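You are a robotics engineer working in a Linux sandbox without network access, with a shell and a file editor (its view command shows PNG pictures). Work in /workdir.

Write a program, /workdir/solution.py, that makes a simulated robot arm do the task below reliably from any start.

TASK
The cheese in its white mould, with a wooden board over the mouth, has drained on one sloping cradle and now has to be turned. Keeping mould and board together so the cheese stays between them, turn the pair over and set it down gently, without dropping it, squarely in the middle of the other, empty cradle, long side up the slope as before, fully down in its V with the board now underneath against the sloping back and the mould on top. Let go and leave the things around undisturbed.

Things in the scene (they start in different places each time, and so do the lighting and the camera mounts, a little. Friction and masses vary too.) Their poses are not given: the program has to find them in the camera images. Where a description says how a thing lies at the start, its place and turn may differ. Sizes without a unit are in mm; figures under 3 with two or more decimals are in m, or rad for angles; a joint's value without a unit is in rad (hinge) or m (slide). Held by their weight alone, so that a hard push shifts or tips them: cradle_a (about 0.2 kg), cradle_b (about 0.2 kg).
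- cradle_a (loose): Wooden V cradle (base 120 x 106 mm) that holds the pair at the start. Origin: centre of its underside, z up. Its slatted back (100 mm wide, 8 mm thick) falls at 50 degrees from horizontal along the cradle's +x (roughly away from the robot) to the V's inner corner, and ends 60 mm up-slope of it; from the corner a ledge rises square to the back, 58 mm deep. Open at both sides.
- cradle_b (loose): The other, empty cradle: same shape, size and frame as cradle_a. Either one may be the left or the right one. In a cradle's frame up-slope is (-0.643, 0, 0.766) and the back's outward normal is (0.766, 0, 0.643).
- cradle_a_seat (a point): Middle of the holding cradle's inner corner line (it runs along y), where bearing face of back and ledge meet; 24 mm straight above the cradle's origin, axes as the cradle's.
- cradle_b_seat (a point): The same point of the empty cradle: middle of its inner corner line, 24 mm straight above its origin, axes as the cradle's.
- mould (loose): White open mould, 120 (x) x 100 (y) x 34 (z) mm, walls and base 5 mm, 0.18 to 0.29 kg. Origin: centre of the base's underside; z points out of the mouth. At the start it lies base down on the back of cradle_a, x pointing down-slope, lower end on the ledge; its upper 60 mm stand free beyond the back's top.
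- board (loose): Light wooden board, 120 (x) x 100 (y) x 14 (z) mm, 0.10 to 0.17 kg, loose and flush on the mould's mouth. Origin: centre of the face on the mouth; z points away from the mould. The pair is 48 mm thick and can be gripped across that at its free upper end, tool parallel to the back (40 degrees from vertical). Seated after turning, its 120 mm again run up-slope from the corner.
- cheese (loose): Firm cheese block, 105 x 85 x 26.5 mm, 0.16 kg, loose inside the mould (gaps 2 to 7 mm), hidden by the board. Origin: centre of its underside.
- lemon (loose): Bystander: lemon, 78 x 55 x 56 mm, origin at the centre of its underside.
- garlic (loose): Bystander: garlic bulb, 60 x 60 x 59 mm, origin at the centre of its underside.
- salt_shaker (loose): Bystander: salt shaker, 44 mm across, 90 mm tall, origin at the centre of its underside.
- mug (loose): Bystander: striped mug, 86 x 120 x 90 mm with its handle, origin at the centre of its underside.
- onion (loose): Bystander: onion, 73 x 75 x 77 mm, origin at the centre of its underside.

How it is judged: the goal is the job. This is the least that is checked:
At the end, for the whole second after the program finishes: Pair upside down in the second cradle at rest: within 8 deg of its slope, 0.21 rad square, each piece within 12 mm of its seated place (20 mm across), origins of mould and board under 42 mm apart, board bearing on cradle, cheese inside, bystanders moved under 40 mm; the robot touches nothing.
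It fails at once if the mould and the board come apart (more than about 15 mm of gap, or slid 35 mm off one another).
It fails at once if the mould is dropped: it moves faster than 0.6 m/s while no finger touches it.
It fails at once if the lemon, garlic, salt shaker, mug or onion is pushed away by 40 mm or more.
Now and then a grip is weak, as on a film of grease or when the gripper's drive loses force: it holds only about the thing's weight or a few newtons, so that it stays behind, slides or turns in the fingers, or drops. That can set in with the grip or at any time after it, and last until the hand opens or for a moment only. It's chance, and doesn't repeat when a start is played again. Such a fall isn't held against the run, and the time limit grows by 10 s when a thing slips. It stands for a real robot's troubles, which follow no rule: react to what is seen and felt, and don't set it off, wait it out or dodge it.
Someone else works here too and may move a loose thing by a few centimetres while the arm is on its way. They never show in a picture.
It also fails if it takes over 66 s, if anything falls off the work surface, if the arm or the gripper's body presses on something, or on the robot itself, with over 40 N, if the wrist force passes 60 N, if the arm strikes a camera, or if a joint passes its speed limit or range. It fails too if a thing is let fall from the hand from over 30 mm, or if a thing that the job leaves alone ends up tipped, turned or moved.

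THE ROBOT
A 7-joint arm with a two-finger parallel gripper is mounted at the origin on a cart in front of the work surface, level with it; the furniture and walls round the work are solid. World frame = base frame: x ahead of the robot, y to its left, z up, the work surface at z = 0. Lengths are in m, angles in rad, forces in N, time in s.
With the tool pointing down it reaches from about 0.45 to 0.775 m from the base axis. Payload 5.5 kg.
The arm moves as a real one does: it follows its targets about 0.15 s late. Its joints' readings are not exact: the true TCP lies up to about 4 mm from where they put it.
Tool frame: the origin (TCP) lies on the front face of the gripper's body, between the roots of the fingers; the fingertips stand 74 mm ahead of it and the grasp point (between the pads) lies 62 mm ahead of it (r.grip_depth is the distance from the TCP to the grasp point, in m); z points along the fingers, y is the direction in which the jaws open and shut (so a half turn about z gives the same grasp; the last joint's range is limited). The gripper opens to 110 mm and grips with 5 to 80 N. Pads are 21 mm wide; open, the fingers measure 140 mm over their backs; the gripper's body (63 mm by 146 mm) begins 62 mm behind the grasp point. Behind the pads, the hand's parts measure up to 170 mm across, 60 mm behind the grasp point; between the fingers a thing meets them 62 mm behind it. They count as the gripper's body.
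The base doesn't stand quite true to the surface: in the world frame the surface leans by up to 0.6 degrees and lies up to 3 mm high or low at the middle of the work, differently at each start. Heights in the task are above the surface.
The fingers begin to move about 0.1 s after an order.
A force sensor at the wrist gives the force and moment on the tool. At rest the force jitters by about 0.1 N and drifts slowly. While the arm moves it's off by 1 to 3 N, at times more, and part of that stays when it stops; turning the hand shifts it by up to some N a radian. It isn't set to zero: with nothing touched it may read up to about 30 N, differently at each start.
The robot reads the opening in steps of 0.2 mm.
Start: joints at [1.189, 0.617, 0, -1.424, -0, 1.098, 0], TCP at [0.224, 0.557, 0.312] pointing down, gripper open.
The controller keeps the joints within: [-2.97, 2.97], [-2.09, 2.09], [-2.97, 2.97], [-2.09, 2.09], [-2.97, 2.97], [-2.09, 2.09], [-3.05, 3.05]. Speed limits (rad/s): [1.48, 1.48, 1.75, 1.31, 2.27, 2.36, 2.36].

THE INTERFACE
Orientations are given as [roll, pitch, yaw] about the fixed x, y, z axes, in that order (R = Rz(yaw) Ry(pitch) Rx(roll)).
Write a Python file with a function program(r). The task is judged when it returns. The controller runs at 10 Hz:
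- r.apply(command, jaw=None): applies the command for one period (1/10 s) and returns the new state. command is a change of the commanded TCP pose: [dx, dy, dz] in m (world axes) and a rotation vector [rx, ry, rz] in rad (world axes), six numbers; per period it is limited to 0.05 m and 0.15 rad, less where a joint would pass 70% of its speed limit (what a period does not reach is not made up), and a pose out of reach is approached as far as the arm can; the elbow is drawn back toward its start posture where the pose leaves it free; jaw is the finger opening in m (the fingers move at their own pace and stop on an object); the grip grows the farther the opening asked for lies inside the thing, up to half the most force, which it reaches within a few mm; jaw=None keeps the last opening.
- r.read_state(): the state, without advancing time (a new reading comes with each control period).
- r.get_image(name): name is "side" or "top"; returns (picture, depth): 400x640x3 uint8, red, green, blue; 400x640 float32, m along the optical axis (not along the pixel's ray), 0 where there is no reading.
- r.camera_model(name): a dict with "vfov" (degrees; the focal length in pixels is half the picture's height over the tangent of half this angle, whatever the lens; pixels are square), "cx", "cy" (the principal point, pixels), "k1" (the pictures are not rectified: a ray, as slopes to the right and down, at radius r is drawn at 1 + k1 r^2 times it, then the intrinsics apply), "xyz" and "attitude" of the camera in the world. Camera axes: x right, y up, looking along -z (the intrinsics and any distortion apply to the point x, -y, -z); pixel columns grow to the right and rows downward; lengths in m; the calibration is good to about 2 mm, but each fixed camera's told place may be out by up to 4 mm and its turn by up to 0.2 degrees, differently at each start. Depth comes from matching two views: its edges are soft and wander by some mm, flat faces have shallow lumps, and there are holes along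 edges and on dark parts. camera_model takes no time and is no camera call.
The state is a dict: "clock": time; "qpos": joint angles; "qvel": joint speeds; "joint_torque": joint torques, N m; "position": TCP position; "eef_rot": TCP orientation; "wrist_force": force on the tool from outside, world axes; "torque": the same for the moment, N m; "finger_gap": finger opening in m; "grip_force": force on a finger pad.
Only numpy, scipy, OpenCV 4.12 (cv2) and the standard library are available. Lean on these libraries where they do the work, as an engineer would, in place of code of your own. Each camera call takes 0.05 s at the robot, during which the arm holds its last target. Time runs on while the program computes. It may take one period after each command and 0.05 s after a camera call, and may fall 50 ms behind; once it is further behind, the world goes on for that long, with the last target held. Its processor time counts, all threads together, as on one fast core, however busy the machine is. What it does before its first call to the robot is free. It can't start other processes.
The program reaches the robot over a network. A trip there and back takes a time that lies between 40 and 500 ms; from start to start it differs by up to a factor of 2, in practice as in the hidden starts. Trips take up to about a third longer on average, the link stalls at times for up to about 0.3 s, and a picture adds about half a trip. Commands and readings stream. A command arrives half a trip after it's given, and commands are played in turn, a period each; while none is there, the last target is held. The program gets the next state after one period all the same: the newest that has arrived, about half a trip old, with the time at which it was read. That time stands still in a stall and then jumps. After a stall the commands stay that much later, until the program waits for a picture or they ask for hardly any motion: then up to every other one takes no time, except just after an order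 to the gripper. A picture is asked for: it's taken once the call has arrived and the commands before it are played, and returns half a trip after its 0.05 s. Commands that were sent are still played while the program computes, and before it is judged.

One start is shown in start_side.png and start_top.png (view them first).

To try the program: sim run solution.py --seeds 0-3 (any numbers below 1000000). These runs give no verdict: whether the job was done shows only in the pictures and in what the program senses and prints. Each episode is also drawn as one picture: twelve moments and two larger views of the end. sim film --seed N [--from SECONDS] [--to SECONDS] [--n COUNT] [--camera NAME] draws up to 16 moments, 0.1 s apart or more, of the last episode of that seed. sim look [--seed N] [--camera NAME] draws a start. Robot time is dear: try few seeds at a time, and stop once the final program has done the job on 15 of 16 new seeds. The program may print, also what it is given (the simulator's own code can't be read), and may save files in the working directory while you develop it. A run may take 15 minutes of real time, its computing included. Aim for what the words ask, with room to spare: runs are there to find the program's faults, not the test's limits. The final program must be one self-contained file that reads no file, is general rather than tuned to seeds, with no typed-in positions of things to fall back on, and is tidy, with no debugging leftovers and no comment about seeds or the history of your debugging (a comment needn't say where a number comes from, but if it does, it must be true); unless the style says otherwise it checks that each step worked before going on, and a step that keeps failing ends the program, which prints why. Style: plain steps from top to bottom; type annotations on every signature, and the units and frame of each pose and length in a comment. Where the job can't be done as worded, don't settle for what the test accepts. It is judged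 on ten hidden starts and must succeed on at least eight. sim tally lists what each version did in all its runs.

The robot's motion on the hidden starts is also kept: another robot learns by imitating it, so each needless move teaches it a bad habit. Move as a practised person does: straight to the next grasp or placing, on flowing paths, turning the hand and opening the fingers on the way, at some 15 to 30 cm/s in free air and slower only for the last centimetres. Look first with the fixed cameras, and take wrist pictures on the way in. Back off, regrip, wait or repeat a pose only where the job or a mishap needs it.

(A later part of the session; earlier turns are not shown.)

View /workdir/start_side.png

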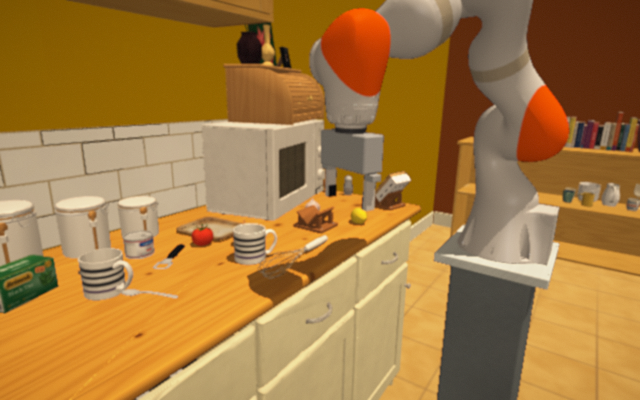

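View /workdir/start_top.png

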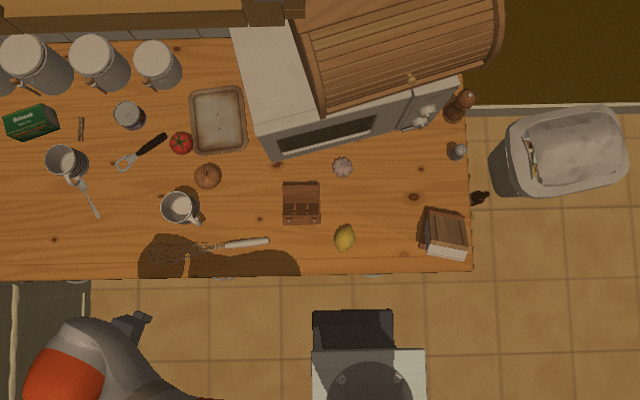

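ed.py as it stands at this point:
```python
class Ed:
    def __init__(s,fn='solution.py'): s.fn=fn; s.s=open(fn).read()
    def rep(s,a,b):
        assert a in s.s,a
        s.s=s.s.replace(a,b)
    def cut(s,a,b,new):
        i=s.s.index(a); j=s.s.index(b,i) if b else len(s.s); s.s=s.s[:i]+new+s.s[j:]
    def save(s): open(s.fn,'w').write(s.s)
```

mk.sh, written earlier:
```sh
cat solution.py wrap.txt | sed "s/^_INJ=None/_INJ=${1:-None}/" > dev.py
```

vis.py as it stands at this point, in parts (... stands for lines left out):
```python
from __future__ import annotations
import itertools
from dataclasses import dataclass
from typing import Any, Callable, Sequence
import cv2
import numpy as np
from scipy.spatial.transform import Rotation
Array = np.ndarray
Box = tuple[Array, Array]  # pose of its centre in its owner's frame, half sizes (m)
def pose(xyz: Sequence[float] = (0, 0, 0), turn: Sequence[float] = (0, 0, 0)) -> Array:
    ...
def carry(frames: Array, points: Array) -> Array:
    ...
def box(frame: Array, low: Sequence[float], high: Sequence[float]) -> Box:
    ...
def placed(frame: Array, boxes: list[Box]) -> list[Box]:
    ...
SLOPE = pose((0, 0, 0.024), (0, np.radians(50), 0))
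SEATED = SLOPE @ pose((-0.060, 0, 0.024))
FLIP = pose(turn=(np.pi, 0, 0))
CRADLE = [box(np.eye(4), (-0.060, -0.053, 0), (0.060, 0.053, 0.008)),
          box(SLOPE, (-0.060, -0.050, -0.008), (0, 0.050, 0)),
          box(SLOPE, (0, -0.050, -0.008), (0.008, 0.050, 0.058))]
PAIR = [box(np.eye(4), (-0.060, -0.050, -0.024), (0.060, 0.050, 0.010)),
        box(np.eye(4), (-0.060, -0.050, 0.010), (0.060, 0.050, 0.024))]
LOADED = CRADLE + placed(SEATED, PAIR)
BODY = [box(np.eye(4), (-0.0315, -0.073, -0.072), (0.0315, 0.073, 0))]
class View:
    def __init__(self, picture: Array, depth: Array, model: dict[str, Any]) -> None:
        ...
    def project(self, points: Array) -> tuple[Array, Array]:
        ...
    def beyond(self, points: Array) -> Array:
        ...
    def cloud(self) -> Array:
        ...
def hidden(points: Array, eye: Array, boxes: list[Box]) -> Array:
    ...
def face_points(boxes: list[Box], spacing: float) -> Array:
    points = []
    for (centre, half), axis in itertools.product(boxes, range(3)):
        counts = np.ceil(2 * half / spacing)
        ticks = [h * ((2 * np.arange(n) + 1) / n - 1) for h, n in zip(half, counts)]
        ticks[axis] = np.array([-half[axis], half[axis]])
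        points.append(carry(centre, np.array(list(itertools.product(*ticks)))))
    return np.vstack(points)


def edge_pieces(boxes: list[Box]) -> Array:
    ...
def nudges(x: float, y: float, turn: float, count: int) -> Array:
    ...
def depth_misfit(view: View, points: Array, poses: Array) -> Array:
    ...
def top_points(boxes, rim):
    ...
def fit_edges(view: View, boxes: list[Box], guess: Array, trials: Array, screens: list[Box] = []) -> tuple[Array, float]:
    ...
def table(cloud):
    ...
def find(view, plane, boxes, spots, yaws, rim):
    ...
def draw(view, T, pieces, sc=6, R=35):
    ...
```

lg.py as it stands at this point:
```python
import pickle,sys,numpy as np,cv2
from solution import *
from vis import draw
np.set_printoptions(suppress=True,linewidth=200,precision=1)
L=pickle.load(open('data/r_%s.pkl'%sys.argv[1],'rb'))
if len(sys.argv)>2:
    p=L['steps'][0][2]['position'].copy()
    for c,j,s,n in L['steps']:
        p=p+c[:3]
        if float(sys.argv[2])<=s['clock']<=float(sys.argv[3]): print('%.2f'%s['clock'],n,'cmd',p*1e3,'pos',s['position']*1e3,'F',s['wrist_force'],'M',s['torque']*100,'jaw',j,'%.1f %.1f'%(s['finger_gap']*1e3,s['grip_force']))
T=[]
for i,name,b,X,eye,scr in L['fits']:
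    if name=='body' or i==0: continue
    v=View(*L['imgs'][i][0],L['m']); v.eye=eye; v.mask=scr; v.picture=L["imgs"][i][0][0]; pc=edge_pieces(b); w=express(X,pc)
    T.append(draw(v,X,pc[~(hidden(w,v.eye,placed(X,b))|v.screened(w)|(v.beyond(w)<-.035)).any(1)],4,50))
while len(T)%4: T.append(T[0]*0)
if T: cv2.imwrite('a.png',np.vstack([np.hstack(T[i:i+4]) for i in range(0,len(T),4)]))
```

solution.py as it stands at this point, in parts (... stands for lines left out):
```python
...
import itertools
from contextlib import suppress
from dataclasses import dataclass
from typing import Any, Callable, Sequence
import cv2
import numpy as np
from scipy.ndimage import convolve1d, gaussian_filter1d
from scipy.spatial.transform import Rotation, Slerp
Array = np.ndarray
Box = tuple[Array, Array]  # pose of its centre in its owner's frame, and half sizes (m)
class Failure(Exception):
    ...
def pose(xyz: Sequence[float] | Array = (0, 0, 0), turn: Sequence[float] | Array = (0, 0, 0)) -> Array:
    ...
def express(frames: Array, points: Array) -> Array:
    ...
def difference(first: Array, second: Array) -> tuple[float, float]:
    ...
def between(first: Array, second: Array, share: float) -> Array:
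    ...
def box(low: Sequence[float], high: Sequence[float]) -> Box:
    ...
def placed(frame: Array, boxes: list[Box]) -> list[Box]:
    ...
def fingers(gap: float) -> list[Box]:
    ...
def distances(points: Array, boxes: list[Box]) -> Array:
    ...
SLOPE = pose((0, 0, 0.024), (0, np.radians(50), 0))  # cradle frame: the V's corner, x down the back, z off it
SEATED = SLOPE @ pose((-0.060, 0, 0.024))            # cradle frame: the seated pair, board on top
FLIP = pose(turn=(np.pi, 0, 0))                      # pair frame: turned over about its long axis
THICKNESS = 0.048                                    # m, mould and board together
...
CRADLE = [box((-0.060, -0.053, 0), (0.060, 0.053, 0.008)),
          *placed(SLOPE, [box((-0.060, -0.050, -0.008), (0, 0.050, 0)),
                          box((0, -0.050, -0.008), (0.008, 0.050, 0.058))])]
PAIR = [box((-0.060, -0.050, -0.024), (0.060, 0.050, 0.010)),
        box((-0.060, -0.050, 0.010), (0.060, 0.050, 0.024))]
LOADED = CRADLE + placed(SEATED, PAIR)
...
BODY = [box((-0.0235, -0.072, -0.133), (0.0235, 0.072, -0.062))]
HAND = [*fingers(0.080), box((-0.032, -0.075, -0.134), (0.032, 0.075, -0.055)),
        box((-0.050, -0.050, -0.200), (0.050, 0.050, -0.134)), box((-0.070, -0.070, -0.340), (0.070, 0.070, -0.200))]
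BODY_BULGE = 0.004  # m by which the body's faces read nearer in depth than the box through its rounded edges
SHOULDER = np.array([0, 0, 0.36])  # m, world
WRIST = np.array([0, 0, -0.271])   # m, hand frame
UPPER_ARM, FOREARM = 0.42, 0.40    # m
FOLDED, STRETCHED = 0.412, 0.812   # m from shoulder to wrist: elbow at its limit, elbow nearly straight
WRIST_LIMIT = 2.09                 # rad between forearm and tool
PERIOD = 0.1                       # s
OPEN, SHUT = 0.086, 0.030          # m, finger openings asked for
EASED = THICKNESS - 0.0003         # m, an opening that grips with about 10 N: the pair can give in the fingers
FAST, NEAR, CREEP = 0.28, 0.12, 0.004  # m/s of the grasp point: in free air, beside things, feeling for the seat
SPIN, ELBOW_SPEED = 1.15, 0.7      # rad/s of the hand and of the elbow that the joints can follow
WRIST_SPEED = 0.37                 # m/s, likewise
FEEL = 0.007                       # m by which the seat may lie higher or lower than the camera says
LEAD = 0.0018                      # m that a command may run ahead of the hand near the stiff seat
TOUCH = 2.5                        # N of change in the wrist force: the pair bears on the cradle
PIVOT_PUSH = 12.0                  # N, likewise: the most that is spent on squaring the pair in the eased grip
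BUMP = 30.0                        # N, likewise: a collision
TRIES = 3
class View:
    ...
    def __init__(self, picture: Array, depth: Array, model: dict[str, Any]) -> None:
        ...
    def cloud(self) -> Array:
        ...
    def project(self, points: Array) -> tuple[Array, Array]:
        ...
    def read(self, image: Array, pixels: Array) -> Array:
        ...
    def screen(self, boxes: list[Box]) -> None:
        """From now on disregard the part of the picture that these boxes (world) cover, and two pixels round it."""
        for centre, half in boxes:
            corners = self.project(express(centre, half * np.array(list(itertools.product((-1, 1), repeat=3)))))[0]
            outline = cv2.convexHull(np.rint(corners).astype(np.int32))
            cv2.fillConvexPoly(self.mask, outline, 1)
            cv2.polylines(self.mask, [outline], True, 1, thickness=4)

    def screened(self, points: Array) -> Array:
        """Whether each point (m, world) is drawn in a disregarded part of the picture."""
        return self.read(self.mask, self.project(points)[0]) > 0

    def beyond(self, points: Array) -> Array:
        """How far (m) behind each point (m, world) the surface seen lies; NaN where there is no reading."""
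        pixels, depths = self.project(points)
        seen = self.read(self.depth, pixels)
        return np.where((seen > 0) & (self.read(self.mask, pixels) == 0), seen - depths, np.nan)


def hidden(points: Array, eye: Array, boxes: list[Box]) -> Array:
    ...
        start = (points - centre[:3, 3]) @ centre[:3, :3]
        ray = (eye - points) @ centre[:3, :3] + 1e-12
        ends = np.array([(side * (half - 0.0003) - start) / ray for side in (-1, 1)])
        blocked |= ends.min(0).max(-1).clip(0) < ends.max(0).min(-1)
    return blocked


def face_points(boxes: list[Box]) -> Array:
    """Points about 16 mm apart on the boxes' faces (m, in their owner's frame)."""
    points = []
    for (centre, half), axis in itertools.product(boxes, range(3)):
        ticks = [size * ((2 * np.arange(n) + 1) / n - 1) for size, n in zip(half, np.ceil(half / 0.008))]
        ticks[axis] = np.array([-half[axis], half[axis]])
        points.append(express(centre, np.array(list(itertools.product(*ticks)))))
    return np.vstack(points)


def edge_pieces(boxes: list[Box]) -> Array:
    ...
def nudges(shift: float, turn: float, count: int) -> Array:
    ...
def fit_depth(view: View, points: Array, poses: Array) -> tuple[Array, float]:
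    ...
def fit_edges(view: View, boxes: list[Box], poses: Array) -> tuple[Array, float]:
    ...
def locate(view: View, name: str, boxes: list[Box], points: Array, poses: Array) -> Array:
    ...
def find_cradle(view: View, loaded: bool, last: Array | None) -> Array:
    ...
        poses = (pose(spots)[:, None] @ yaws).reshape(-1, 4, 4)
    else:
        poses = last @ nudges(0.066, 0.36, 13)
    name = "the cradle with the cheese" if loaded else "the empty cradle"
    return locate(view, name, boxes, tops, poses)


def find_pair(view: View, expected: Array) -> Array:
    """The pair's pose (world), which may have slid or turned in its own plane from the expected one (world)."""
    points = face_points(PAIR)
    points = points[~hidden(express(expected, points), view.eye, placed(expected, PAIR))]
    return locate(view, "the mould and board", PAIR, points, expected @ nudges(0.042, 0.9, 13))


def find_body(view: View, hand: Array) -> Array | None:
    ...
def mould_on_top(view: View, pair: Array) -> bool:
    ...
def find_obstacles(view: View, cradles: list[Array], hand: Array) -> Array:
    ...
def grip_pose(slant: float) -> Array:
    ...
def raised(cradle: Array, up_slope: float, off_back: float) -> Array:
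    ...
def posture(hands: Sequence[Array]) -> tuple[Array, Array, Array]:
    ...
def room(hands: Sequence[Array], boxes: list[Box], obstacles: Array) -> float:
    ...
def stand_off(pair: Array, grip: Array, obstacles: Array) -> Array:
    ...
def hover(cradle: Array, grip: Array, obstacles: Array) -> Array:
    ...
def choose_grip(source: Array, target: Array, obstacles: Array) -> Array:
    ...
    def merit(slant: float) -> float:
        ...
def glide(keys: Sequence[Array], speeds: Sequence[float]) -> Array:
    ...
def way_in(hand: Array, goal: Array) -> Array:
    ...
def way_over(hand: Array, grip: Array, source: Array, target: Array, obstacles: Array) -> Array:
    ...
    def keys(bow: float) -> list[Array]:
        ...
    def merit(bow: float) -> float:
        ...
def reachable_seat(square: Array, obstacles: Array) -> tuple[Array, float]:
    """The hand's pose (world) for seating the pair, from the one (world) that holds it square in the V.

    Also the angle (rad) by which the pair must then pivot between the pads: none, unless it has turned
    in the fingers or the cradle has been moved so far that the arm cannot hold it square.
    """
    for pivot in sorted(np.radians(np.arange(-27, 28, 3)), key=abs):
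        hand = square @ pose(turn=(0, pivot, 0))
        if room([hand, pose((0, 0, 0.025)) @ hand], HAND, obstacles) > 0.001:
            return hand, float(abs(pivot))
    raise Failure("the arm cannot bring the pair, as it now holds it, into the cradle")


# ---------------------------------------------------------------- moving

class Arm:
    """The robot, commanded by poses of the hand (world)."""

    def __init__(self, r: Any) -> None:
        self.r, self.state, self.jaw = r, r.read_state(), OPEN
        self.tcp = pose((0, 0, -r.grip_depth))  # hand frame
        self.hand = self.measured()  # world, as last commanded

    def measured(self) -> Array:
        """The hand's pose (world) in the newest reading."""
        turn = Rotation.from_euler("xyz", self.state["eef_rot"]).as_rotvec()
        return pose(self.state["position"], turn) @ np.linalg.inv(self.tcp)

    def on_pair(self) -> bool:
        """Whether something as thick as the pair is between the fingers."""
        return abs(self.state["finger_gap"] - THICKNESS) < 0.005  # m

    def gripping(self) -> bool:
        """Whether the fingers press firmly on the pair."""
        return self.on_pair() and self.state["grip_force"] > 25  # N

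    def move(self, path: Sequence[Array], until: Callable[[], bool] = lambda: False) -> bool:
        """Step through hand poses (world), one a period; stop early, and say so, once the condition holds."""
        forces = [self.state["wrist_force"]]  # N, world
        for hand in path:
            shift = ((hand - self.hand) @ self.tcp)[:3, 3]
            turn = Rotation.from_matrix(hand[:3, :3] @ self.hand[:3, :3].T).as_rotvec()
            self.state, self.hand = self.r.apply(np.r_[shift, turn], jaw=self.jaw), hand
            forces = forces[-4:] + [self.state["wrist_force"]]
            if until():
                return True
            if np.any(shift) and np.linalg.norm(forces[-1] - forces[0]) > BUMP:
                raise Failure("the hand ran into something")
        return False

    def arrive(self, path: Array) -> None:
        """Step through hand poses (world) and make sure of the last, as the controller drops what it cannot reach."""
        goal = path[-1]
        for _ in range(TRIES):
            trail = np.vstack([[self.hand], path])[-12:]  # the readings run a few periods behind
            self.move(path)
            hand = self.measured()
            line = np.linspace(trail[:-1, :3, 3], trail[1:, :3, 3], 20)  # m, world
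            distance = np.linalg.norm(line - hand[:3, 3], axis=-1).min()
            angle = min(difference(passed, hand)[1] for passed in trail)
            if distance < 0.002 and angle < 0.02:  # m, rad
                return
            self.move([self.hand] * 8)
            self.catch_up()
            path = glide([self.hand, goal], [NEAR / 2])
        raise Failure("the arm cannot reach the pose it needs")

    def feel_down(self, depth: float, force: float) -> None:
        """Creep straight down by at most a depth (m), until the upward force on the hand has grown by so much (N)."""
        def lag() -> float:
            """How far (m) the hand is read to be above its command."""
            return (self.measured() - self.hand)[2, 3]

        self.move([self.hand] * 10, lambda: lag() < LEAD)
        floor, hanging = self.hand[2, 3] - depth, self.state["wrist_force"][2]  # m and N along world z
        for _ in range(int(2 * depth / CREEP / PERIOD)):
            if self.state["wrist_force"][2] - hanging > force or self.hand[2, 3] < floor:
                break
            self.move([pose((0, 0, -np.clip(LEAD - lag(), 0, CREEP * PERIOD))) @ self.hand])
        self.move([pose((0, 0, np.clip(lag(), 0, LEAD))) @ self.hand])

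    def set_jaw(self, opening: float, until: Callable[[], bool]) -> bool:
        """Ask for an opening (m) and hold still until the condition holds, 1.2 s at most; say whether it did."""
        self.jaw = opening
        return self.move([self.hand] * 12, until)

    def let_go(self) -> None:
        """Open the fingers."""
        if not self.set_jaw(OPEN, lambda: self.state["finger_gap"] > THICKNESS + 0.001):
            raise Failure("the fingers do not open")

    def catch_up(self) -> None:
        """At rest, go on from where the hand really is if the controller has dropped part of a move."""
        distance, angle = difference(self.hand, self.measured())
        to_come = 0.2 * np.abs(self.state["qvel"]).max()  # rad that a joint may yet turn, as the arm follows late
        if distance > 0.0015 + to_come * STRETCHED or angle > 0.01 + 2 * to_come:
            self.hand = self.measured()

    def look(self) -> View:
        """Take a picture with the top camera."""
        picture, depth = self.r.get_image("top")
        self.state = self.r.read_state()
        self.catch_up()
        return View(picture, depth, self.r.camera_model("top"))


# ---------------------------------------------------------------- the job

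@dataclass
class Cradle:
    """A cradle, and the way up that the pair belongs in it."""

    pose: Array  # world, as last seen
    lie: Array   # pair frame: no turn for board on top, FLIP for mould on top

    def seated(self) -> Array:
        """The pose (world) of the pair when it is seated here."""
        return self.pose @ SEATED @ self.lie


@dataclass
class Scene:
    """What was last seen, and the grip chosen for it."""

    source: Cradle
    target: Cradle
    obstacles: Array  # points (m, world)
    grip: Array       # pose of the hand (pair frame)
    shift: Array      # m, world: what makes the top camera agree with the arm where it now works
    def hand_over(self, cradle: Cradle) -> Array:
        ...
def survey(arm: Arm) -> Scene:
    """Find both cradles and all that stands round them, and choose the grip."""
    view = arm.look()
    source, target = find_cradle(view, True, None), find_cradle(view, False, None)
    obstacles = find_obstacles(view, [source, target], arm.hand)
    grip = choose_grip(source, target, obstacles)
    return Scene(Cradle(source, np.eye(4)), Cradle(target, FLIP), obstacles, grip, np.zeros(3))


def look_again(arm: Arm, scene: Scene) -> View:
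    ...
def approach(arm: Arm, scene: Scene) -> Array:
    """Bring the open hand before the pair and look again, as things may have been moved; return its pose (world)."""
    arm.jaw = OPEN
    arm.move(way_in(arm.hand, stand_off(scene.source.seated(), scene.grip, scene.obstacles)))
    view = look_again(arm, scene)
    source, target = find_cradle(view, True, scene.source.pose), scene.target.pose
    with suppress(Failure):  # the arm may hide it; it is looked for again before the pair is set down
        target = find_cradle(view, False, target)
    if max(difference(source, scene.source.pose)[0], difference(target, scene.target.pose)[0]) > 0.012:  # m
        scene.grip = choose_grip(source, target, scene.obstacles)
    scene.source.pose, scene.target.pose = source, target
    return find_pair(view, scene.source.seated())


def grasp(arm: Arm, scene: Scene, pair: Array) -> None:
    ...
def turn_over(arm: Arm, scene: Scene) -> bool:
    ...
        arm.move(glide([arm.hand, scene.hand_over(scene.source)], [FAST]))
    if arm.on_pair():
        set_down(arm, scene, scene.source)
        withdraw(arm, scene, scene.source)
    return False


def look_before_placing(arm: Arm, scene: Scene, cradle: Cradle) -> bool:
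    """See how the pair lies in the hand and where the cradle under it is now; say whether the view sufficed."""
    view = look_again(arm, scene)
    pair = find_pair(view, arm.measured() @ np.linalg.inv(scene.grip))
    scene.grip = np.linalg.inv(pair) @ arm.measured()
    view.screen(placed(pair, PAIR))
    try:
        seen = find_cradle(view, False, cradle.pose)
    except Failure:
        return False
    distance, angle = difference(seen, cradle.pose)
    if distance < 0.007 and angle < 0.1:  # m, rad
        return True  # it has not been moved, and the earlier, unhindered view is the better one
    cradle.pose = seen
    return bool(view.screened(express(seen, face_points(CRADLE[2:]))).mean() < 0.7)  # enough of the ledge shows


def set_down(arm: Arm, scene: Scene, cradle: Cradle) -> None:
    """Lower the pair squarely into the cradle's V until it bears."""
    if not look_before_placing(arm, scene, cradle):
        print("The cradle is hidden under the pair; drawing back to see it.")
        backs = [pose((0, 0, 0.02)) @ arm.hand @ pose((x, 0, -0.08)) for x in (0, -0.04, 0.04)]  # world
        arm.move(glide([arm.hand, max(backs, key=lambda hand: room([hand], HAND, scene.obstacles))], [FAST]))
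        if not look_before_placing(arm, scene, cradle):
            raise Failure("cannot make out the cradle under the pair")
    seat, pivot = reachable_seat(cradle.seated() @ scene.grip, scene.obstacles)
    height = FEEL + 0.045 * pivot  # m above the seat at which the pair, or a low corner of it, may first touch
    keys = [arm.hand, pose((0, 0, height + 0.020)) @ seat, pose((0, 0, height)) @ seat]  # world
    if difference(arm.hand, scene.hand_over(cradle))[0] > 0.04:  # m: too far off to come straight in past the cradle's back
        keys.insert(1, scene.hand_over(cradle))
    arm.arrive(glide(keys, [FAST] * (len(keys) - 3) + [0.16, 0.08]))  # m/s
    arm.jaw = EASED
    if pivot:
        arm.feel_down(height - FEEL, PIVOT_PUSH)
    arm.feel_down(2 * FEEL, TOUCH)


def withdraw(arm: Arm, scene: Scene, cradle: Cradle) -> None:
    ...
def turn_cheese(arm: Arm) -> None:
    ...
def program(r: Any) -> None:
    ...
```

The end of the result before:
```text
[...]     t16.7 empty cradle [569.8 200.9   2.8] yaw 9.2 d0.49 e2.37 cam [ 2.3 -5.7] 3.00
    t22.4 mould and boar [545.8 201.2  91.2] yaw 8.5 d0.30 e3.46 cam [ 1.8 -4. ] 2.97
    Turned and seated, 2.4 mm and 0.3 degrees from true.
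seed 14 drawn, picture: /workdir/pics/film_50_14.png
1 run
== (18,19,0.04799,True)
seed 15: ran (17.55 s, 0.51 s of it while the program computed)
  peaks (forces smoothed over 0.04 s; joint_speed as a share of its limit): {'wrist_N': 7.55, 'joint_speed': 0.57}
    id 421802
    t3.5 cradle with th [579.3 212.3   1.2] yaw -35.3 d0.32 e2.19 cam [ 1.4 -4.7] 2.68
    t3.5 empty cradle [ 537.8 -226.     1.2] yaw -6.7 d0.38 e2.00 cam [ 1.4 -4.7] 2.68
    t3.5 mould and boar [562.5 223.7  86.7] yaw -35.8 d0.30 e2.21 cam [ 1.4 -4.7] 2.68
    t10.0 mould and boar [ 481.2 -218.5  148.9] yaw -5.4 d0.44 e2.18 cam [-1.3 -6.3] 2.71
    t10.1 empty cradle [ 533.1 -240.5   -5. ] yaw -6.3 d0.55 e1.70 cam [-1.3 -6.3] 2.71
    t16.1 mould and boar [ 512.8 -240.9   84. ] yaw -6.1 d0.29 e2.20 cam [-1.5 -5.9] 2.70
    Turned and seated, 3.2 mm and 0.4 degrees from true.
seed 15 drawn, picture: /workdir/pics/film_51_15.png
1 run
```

```bash
cd /workdir; python3 lg.py 421802; python3 - <<'E'
import pickle,cv2,numpy as np
from solution import *
L=pickle.load(open('data/r_421802.pkl','rb'))
T=[];U=[]
for (im,de),s in L['imgs']:
    v=View(im,de,L['m']); c=np.rint(v.project(np.array([.535,-.225,.04]))[0]).astype(int); sl=np.s_[c[1]-32:c[1]+32,c[0]-32:c[0]+32]
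    T.append(cv2.resize(im[sl][...,::-1],None,fx=6,fy=6,interpolation=cv2.INTER_CUBIC))
    U.append(cv2.resize(np.clip(v.tones[sl][...,0]*250+220,0,255).astype(np.uint8),None,fx=6,fy=6,interpolation=cv2.INTER_CUBIC)[...,None].repeat(3,2))
cv2.imwrite('b.png',np.vstack([np.hstack(T),np.hstack(U)]))
E
```

View /workdir/a.png

View /workdir/b.png

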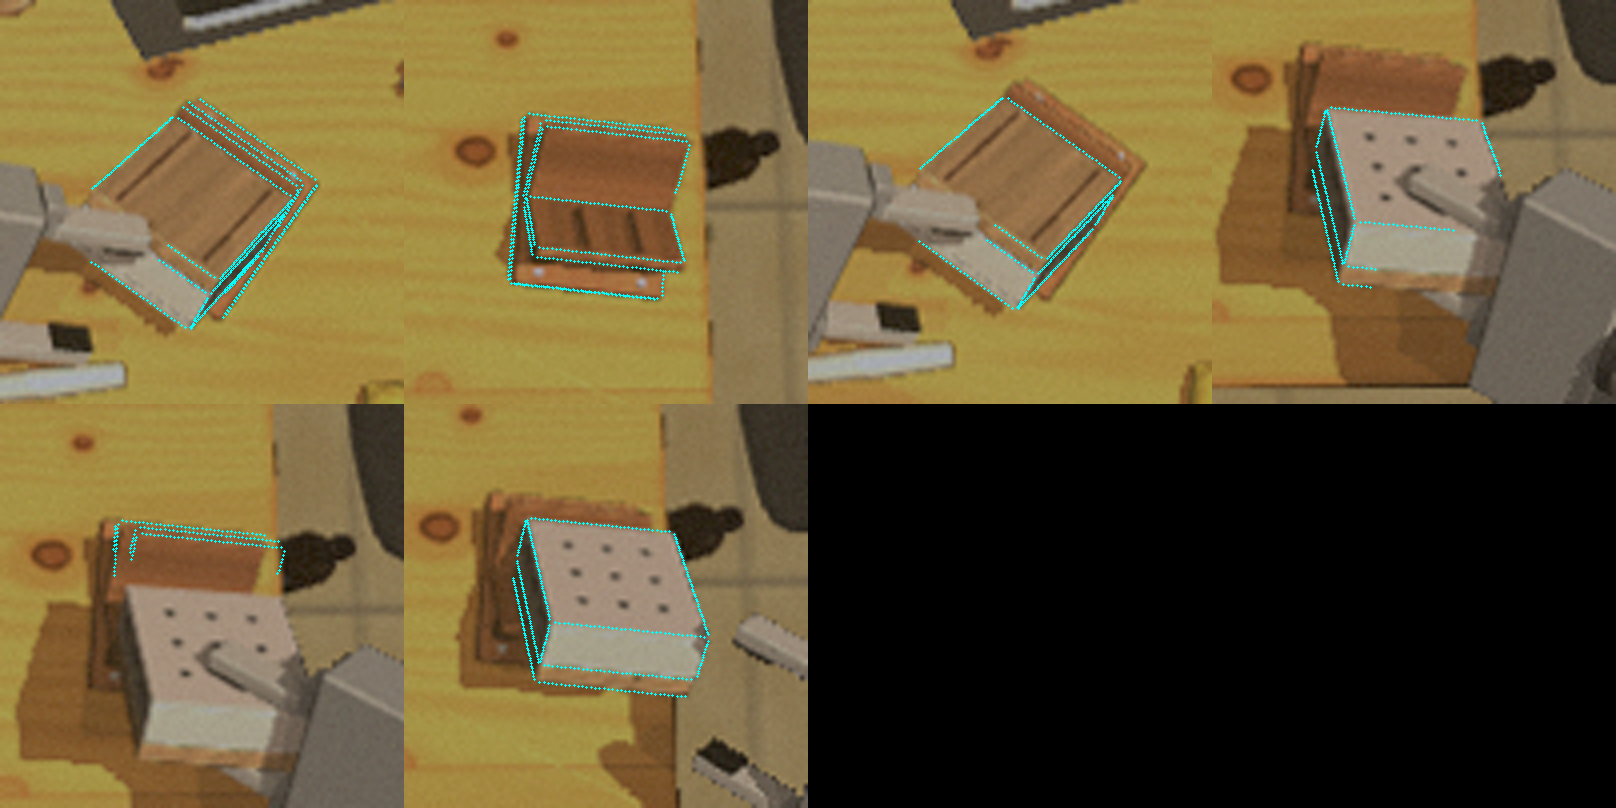

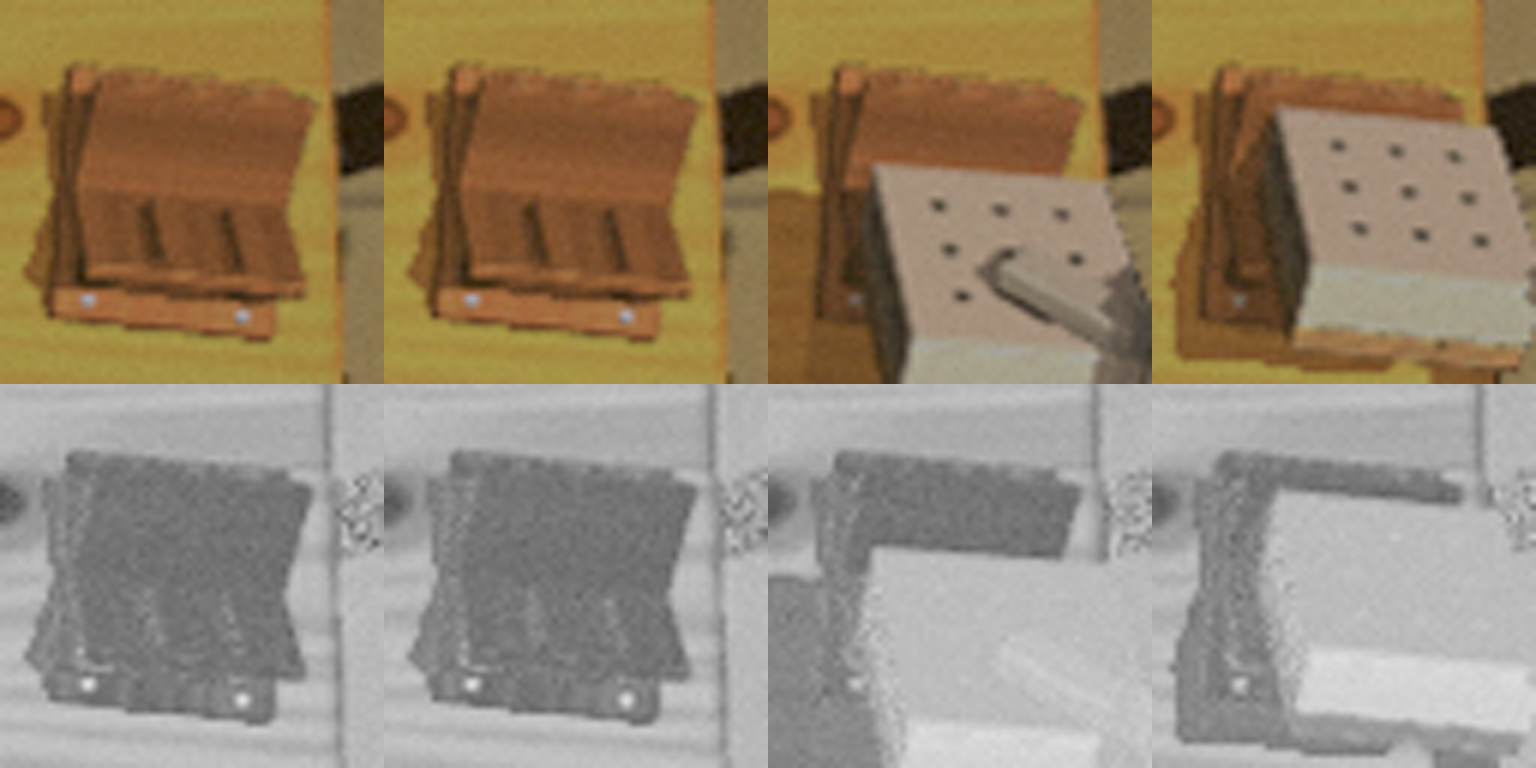

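```bash
cd /workdir; python3 - <<'E'
from ed import Ed
e=Ed()
e.rep('''def face_points(boxes: list[Box]) -> Array:
    """Points about 16 mm apart on the boxes' faces (m, in their owner's frame)."""''','''def face_points(boxes: list[Box], spacing: float = 0.016) -> Array:
    """Points (m, in their owner's frame) on the boxes' faces, at about the spacing (m)."""''')
e.rep("np.ceil(half / 0.008)","np.ceil(2 * half / spacing)")
e.rep("def find_pair",'''def remember_cradle(view: View, cradle: Array) -> Array:
    """How the empty cradle (pose, world) and its rim of work surface look: rows of a point (m, cradle) and its tones."""
    points = face_points([*CRADLE, box((-0.075, -0.068, -0.001), (0.075, 0.068, 0))], 0.005)
    points = points[points[:, 2] > -0.0002]
    points = points[~hidden(express(cradle, points), view.eye, placed(cradle, CRADLE))]
    tones = view.read(cv2.blur(view.tones, (3, 3)), view.project(express(cradle, points))[0])
    return np.random.default_rng(0).permutation(np.c_[points, tones])


def track_cradle(view: View, memory: Array, last: Array) -> tuple[Array, float]:
    """The pose (world) of a partly hidden cradle, by its remembered looks, near its last pose (world).

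    Also the share of the remembered points that are in sight there and look as they did.
    """
    tones, best = cv2.blur(view.tones, (3, 3)), last
    for grid, count in ((nudges(0.054, 0.3, 13), 150), (nudges(0.012, 0.1, 9), 400), (nudges(0.003, 0.03, 7), 1000)):
        poses = best @ grid
        pixels = view.project(express(poses, memory[:count, :3]))[0]
        misses = np.linalg.norm(view.read(tones, pixels) - memory[:count, 3:], axis=-1) / 0.2
        misses = np.where(view.read(view.mask, pixels), 0.55, misses.clip(0, 1))  # unseen: between a hit and a miss
        index = misses.mean(1).argmin()
        best = poses[index]
    return best, float((misses[index] < 0.5).mean())


def find_pair''')
e.save()
E
cat > trk.py <<'E'
import pickle,glob,time
from solution import *
np.set_printoptions(suppress=True,precision=1)
y=lambda T:np.degrees(np.arctan2(T[1,0],T[0,0]))
rng=np.random.default_rng(0)
def H(s): return pose(s['position'],Rotation.from_euler('xyz',s['eef_rot']).as_rotvec())@pose((0,0,.0615))
for fn in sorted(glob.glob('data/r_*.pkl')):
    L=pickle.load(open(fn,'rb')); v0=View(*L['imgs'][0][0],L['m']); B=find_cradle(v0,False,None); mem=remember_cradle(v0,B); print(fn[7:13],len(mem),end=' ')
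    for f in L['fits']:
        if 'mould' in f[1] and np.linalg.norm((f[3]-B)[:2,3])<.12:
            v=View(*L['imgs'][f[0]][0],L['m']); sh=f[4]-v.eye; v.eye=f[4]; s=L['imgs'][f[0]][1]; v.screen(placed(H(s),BODY+fingers(s['finger_gap']))+placed(f[3],PAIR)); B1=pose(sh)@B
            t=time.process_time(); T,q=track_cradle(v,mem,B1); t=time.process_time()-t
            o=np.array([difference(T,track_cradle(v,mem,T@pose([*rng.uniform(-.035,.035,2),0],[0,0,rng.uniform(-.1,.1)]))[0]) for _ in range(6)]).max(0)
            print('|','hov' if f[3][2,3]>.11 else 'END',(T-B1)[:2,3]*1e3,'%.1f q%.2f re %.1f/%.1f'%(y(T)-y(B),q,o[0]*1e3,np.degrees(o[1])),end=' ')
    print('t%.2f'%t)
E
OMP_NUM_THREADS=1 OPENBLAS_NUM_THREADS=1 python3 trk.py
```

```text
415520 1208 | hov [0. 0.] 0.0 q0.41 re 1.2/0.9 | END [-0.5 -3.1] 0.9 q0.26 re 1.3/0.7 t0.15
418211 1177 | hov [0. 0.] 0.0 q0.47 re 0.5/0.2 | END [0. 0.] 0.0 q0.28 re 0.7/0.6 t0.14
418500 1152 | hov [0. 0.] 0.0 q0.45 re 1.4/1.6 | END [1.5 1.7] -1.7 q0.31 re 3.7/2.5 t0.10
421802 1148 | hov [0. 0.] 0.0 q0.42 re 0.5/0.4 | END [0. 0.] 0.0 q0.38 re 2.8/0.6 t0.10
422131 1178 | hov [0. 0.] 0.0 q0.42 re 0.8/0.3 | END [-0.3 -1. ] 0.6 q0.26 re 1.0/0.6 t0.11
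425667 1130 | hov [ 9.  13.3] 0.0 q0.53 re 0.9/3.7 | END [ 9.4 15.2] 1.7 q0.26 re 4.2/7.5 t0.13
427678 1191 | hov [-16.9 -13.6] 4.6 q0.29 re 3.0/4.2 | hov [-19.8 -11.5] -0.3 q0.79 re 1.0/0.6 | END [-16.3  -5. ] -8.0 q0.23 re 9.8/12.2 t0.10
428330 1178 | hov [16.9 -9.4] 0.3 q0.66 re 1.0/0.9 | END [41.5 -8.6] -23.5 q0.35 re 13.3/13.6 t0.12
432336 1231 | hov [-12.1  19.4] 1.7 q0.44 re 1.6/2.6 | END [-13.3  17.5] 2.0 q0.24 re 10.6/10.6 t0.10
440614 1129 | hov [0. 0.] 0.0 q0.43 re 0.7/0.9 | END [0.4 3. ] 0.6 q0.32 re 1.9/0.4 t0.10
441639 1154 | hov [0. 0.] 0.0 q0.44 re 0.7/0.9 | END [ 3.1 -0.3] 0.0 q0.24 re 1.7/0.5 t0.14
443965 1147 t0.14
444288 1109 | hov [0. 0.] 0.0 q0.52 re 0.8/0.3 | END [2.3 4.4] 3.2 q0.35 re 0.8/1.1 t0.11
453740 1199 | hov [  6.6 -36. ] 2.9 q0.53 re 11.7/9.3 | END [-13.7 -34.3] 10.9 q0.29 re 3.7/4.4 t0.10
456214 1150 | hov [0. 0.] 0.0 q0.48 re 0.6/0.4 | END [0. 0.] 0.0 q0.29 re 1.0/0.7 t0.10
457779 1181 | hov [0. 0.] 0.0 q0.46 re 1.3/1.7 | END [-0.2 -2. ] 0.6 q0.28 re 1.1/2.0 t0.10
```

```bash
cd /workdir; python3 - <<'E'
from ed import Ed
e=Ed()
e.cut("def remember_cradle","    points = face_points([*CRADLE",'''def remember_cradle(view: View, cradle: Array) -> Array:
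    """The looks of the empty cradle (pose, world) and the surface round it: rows of a point (m, cradle) and tones."""
''')
e.cut("def track_cradle","    tones, best",'''def track_cradle(view: View, memory: Array, last: Array) -> Array:
    """The pose (world) of a partly hidden cradle, by its remembered looks, near its last pose (world)."""
''')
e.cut("        index = misses.mean","\n\ndef find_pair","""        best = poses[misses.mean(1).argmin()]
    return best
""")
e.cut("    def screened(","    def beyond","")
e.rep("    shift: Array      #","    memory: Array     # the empty cradle's looks\n    shift: Array      #")
e.rep("    return Scene(Cradle(source, np.eye(4)), Cradle(target, FLIP), obstacles, grip, np.zeros(3))","    memory = remember_cradle(view, target)\n    return Scene(Cradle(source, np.eye(4)), Cradle(target, FLIP), obstacles, grip, memory, np.zeros(3))")
e.rep("        target = find_cradle(view, False, target)\n","        target = find_cradle(view, False, target)\n        scene.memory = remember_cradle(view, target)\n")
e.cut("def look_before_placing","    seat, pivot =",'''def look_at_load(arm: Arm, scene: Scene) -> View:
    """See how the pair lies in the hand; return the picture with hand and pair screened out."""
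    view = look_again(arm, scene)
    pair = find_pair(view, arm.measured() @ np.linalg.inv(scene.grip))  # world
    scene.grip = np.linalg.inv(pair) @ arm.measured()
    view.screen(placed(pair, PAIR))
    return view


def confirm_cradle(view: View, memory: Array, cradle: Cradle) -> bool:
    """Say whether the pose of the cradle under the pair is sure: unmoved, or moved to where two methods agree."""
    tracked = track_cradle(view, memory, cradle.pose)  # world
    distance, angle = difference(tracked, cradle.pose)
    if distance < 0.005 and angle < 0.07:  # m, rad
        return True
    with suppress(Failure):
        fitted = find_cradle(view, False, cradle.pose)  # world
        distance, angle = difference(tracked, fitted)
        if distance < 0.006 and angle < 0.1:  # m, rad
            cradle.pose = fitted
            return True
    return False


def set_down(arm: Arm, scene: Scene, cradle: Cradle) -> None:
    """Lower the pair squarely into the cradle's V until it bears."""
    if not confirm_cradle(look_at_load(arm, scene), scene.memory, cradle):
        print("The cradle has been moved and is hidden under the pair; drawing back to see it.")
        backs = [pose((0, 0, 0.02)) @ arm.hand @ pose((x, 0, -0.08)) for x in (0, -0.04, 0.04)]  # world
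        arm.move(glide([arm.hand, max(backs, key=lambda hand: room([hand], HAND, scene.obstacles))], [FAST]))
        cradle.pose = find_cradle(look_at_load(arm, scene), False, cradle.pose)
''')
e.rep("# m above the seat at which the pair, or a low corner of it, may first touch","# m above the seat at which the pair, or a low corner, may first touch")
e.save()
e=Ed('lg.py'); e.rep("|v.screened(w)|","|(v.read(v.mask,v.project(w)[0])>0)|"); e.save()
E
awk 'length>120{print FILENAME": "FNR": "$0}' solution.py
f(){ sh mk.sh "$1"; echo "== $1"; sim run dev.py --seeds $2 | grep -v -e 't0\.' -e printed -e drawn; }
f None 15-17; f "(17,19,0.04796,True)" 18
```

```text
solution.py: 714:     if difference(arm.hand, scene.hand_over(cradle))[0] > 0.04:  # m: too far off to come straight in past the cradle's back
== None
seed 15: ran (18.46 s, 0.69 s of it while the program computed)
  peaks (forces smoothed over 0.04 s; joint_speed as a share of its limit): {'wrist_N': 14.02, 'joint_speed': 0.57}
    id 421802
    t3.5 cradle with th [579.2 212.4   1.2] yaw -35.2 d0.30 e2.18 cam [ 1.4 -4.7] 2.67
    t3.5 empty cradle [ 537.7 -225.8    1.2] yaw -6.8 d0.33 e2.00 cam [ 1.4 -4.7] 2.67
    t3.6 mould and boar [562.6 223.7  86.6] yaw -35.7 d0.33 e2.22 cam [ 1.4 -4.7] 2.67
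    t10.0 mould and boar [ 480.9 -220.1  148.9] yaw -7.4 d0.43 e2.27 cam [-0.9 -6.6] 2.69
    t17.0 mould and boar [ 515.5 -227.1   83.6] yaw -6.5 d0.25 e2.13 cam [-1.  -5.4] 2.70
    Turned and seated, 3.0 mm and 0.5 degrees from true.
seed 16: ran (18.09 s, 0.64 s of it while the program computed)
  peaks (forces smoothed over 0.04 s; joint_speed as a share of its limit): {'wrist_N': 15.12, 'joint_speed': 0.5}; upsets: ['cradle_b was moved 20 mm at 2.6 s']
    id 422955
    t5.1 cradle with th [ 669.9 -156.     2.5] yaw -7.8 d0.26 e2.01 cam [1.7 4.7] 2.56
    t5.1 empty cradle [542.  145.4   2.5] yaw 14.4 d0.31 e2.24 cam [1.7 4.7] 2.56
    t5.2 mould and boar [ 650.9 -153.5   86.7] yaw -7.7 d0.27 e2.15 cam [1.7 4.7] 2.56
    t11.4 mould and boar [485.7 132.8 151.2] yaw 14.7 d0.45 e3.46 cam [1.4 3. ] 2.84
    t16.7 mould and boar [521.4 140.4  91.9] yaw 14.3 d0.21 e3.16 cam [1.9 3.2] 2.68
    Turned and seated, 2.2 mm and 0.2 degrees from true.
seed 17: ran (17.9 s, 0.53 s of it while the program computed)
  peaks (forces smoothed over 0.04 s; joint_speed as a share of its limit): {'wrist_N': 11.93, 'joint_speed': 0.51}
    id 440623
    t3.5 cradle with th [534.9 142.3   4.8] yaw -0.8 d0.25 e2.31 cam [ 5.5 -4.4] 2.74
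    t3.6 empty cradle [585.8 -96.2   4.8] yaw 4.4 d0.27 e1.80 cam [ 5.5 -4.4] 2.74
    t3.6 mould and boar [511.8 142.1  93.7] yaw -0.9 d0.25 e2.50 cam [ 5.5 -4.4] 2.74
    t9.9 mould and boar [ 532.6 -102.3  148.1] yaw 4.9 d0.41 e2.42 cam [ 2.5 -4. ] 2.79
    t16.4 mould and boar [ 562.7 -100.2   86.7] yaw 5.0 d0.27 e2.50 cam [ 1.9 -5. ] 2.73
    Turned and seated, 2.0 mm and 0.9 degrees from true.
3 run
== (17,19,0.04796,True)
seed 18: ran (14.2 s, 0.65 s of it while the program computed)
  peaks (forces smoothed over 0.04 s; joint_speed as a share of its limit): {'wrist_N': 41.07, 'joint_speed': 0.5}; upsets: ['cradle_b was moved 35 mm at 10.2 s']
    id 404091
    t5.1 cradle with th [ 581.2 -180.9    0. ] yaw -3.0 d0.28 e1.98 cam [-1. -5.] 2.93
    t5.2 empty cradle [543.7 143.6   0. ] yaw 3.6 d0.31 e2.08 cam [-1. -5.] 2.93
    t5.2 mould and boar [ 560.6 -179.5   86. ] yaw -2.4 d0.27 e2.31 cam [-1. -5.] 2.93
    t11.3 mould and boar [489.2 132.8 145.5] yaw -4.1 d0.37 e2.89 cam [-2.1 -4. ] 2.92
    t11.4 empty cradle [574.  161.6   1.7] yaw 3.1 d0.35 e2.31 cam [-2.1 -4. ] 2.92
    Stopped: the hand ran into something.
1 run
```

```bash
cd /workdir; python3 lg.py 404091 8.5 14 | cut -c1-150; sim film --seed 18 --from 9 --to 13.5 --n 12 --camera side
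```

View /workdir/a.png

```text
8.60 2 cmd [ 501.7 -101.1  273.4] pos [ 494.3 -159.1  254.4] F [-2.9 -8.8 -3. ] M [-168.2   46.1   -9.2] jaw 0.03 47.9 40.0
8.69 2 cmd [502.6 -84.8 276.3] pos [ 496.5 -145.7  259.8] F [-3.7 -9.9 -2.7] M [-157.2   31.3  -13.8] jaw 0.03 47.9 40.0
8.79 2 cmd [503.  -68.3 278.6] pos [ 498.5 -130.7  264.9] F [-3.1 -8.4 -3.9] M [-141.    18.5  -16.1] jaw 0.03 47.9 40.0
8.88 2 cmd [503.  -51.5 280.3] pos [ 500.1 -116.5  269. ] F [-2.9 -9.2 -5.8] M [-127.9    8.9  -20. ] jaw 0.03 47.9 40.0
8.94 2 cmd [502.4 -34.6 281.2] pos [ 500.9 -107.3  271.2] F [-3.3 -9.4 -2.4] M [-116.1    1.7  -20.2] jaw 0.03 47.9 40.0
9.08 2 cmd [501.3 -17.6 281.4] pos [502.3 -84.4 275.6] F [-3.4 -9.7 -3. ] M [-99.4 -21.5 -27.9] jaw 0.03 48.1 40.0
9.19 2 cmd [499.6  -0.6 280.7] pos [502.6 -66.6 278. ] F [-4.5 -8.8 -5.1] M [-61.  -27.8 -30.2] jaw 0.03 47.9 40.0
9.30 2 cmd [497.4  16.2 279.2] pos [502.5 -49.3 279.6] F [-3.3 -8.8 -3.2] M [-48.9 -25.  -29.6] jaw 0.03 47.9 40.0
9.37 2 cmd [494.6  33.  277. ] pos [502.1 -38.4 280.3] F [-3.6 -9.  -2.7] M [-33.6 -27.7 -31.1] jaw 0.03 47.9 40.0
9.49 2 cmd [491.4  49.5 274.2] pos [500.8 -17.4 280.5] F [-5.  -9.1 -4.6] M [ -3.4 -28.  -34.4] jaw 0.03 47.9 40.0
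9.60 2 cmd [487.8  65.7 270.6] pos [499.    0.9 279.7] F [-6.1 -9.3 -2.3] M [ 19.1 -28.9 -35.9] jaw 0.03 47.9 40.0
9.68 2 cmd [483.7  81.5 266.1] pos [497.3  13.5 278.7] F [-3.1 -9.3 -3.8] M [ 37.2 -25.9 -35. ] jaw 0.03 47.9 40.0
9.77 2 cmd [479.1  96.9 260.5] pos [494.9  28.8 276.8] F [-5.1 -9.4 -2.3] M [ 55.9 -24.1 -35.5] jaw 0.03 47.9 40.0
9.89 2 cmd [474.2 111.8 254. ] pos [491.   49.4 273.4] F [-5.2 -8.9 -2.1] M [ 80.4 -14.7 -37.4] jaw 0.03 47.9 40.0
9.98 2 cmd [469.  126.1 246.8] pos [487.7  64.2 270.1] F [-3.7 -9.3 -3.8] M [ 96.1  -9.5 -37.3] jaw 0.03 47.9 40.0
10.04 2 cmd [463.6 139.9 238.8] pos [485.4  73.5 267.6] F [ -3.3 -10.2  -3.4] M [108.1  -3.3 -38.2] jaw 0.03 47.9 40.0
10.19 2 cmd [457.9 153.1 230.1] pos [478.8  96.6 259.6] F [ -5.  -10.3  -3.4] M [131.1  11.6 -37. ] jaw 0.03 47.9 40.0
10.28 2 cmd [452.5 164.9 221.4] pos [474.4 110.3 253.7] F [ -5.6 -10.9  -4.9] M [143.2  23.  -35.2] jaw 0.03 47.9 40.0
10.37 2 cmd [447.8 174.5 213.5] pos [470.1 122.3 247.9] F [-6.  -9.8 -4.2] M [153.5  35.8 -35.6] jaw 0.03 47.9 40.0
10.49 2 cmd [444.2 181.5 207.2] pos [463.4 139.6 238. ] F [ -4.2 -10.4  -3.5] M [164.8  54.3 -33.5] jaw 0.03 47.9 40.0
10.57 2 cmd [441.9 186.  202.8] pos [458.8 150.5 231. ] F [-5.8 -9.6 -3.9] M [171.7  66.3 -31.8] jaw 0.03 47.9 40.0
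10.70 2 cmd [440.7 188.2 200.5] pos [452.2 165.  220.5] F [ -4.8 -10.6  -4. ] M [178.2  86.9 -29.7] jaw 0.03 47.9 40.0
10.78 2 cmd [440.3 188.9 199.7] pos [448.4 172.9 214.2] F [ -5.  -10.2  -4.3] M [181.7  97.5 -27.8] jaw 0.03 47.9 40.0
11.54 3 cmd [441.1 189.1 199.4] pos [440.2 189.  199.5] F [ -5.1 -11.1  -3.7] M [176.7 118.4 -24.7] jaw 0.03 47.9 40.0
11.64 3 cmd [443.3 189.6 198.5] pos [440.2 189.  199.5] F [ -4.9 -11.2  -4. ] M [176.7 118.5 -24.5] jaw 0.03 47.9 40.0
11.75 3 cmd [447.9 190.6 196.8] pos [440.3 189.  199.5] F [ -5.3 -11.   -4. ] M [175.8 120.1 -26.4] jaw 0.03 47.9 40.0
11.82 3 cmd [454.7 192.  194.1] pos [440.5 189.  199.4] F [ -5.2 -11.1  -4. ] M [175.  119.6 -26.1] jaw 0.03 47.9 40.0
11.96 3 cmd [463.8 193.9 190.5] pos [442.4 189.5 198.7] F [ -5.9 -11.1  -4.1] M [172.8 120.5 -29.9] jaw 0.03 47.9 40.0
12.05 3 cmd [473.8 196.  186.1] pos [445.3 190.1 197.5] F [ -5.3 -10.9  -3.1] M [170.  123.  -29.3] jaw 0.03 47.9 40.0
12.15 3 cmd [483.2 197.9 181. ] pos [450.7 191.3 195.4] F [ -5.9 -11.2  -4. ] M [167.2 123.9 -29.3] jaw 0.03 47.9 40.0
12.22 3 cmd [490.5 199.4 175.5] pos [456.2 192.4 193.2] F [ -6.2 -11.5  -3.8] M [164.6 126.  -28.7] jaw 0.03 47.9 40.0
12.34 3 cmd [495.5 200.4 169.9] pos [466.6 194.6 188.9] F [ -8.2 -10.2   2.6] M [ 69.7  25.5 -59.1] jaw 0.03 47.9 40.0
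12.44 3 cmd [498.3 200.9 164.8] pos [476.4 196.1 185.2] F [ -9.1 -13.7  22.1] M [-131.1 -160.6 -105.8] jaw 0.03 48.3 40.1
12.55 3 cmd [499.3 201.1 160.8] pos [485.4 197.7 180.1] F [-11.6 -14.1  25.3] M [-222.4 -212.8 -132.5] jaw 0.03 50.0 39.7
12.65 3 cmd [499.5 201.1 158. ] pos [491.2 198.8 175.7] F [-13.1 -13.1  29.2] M [-243.4 -251.2 -142.1] jaw 0.03 52.1 39.9
picture: /workdir/pics/part_2_18.png
```

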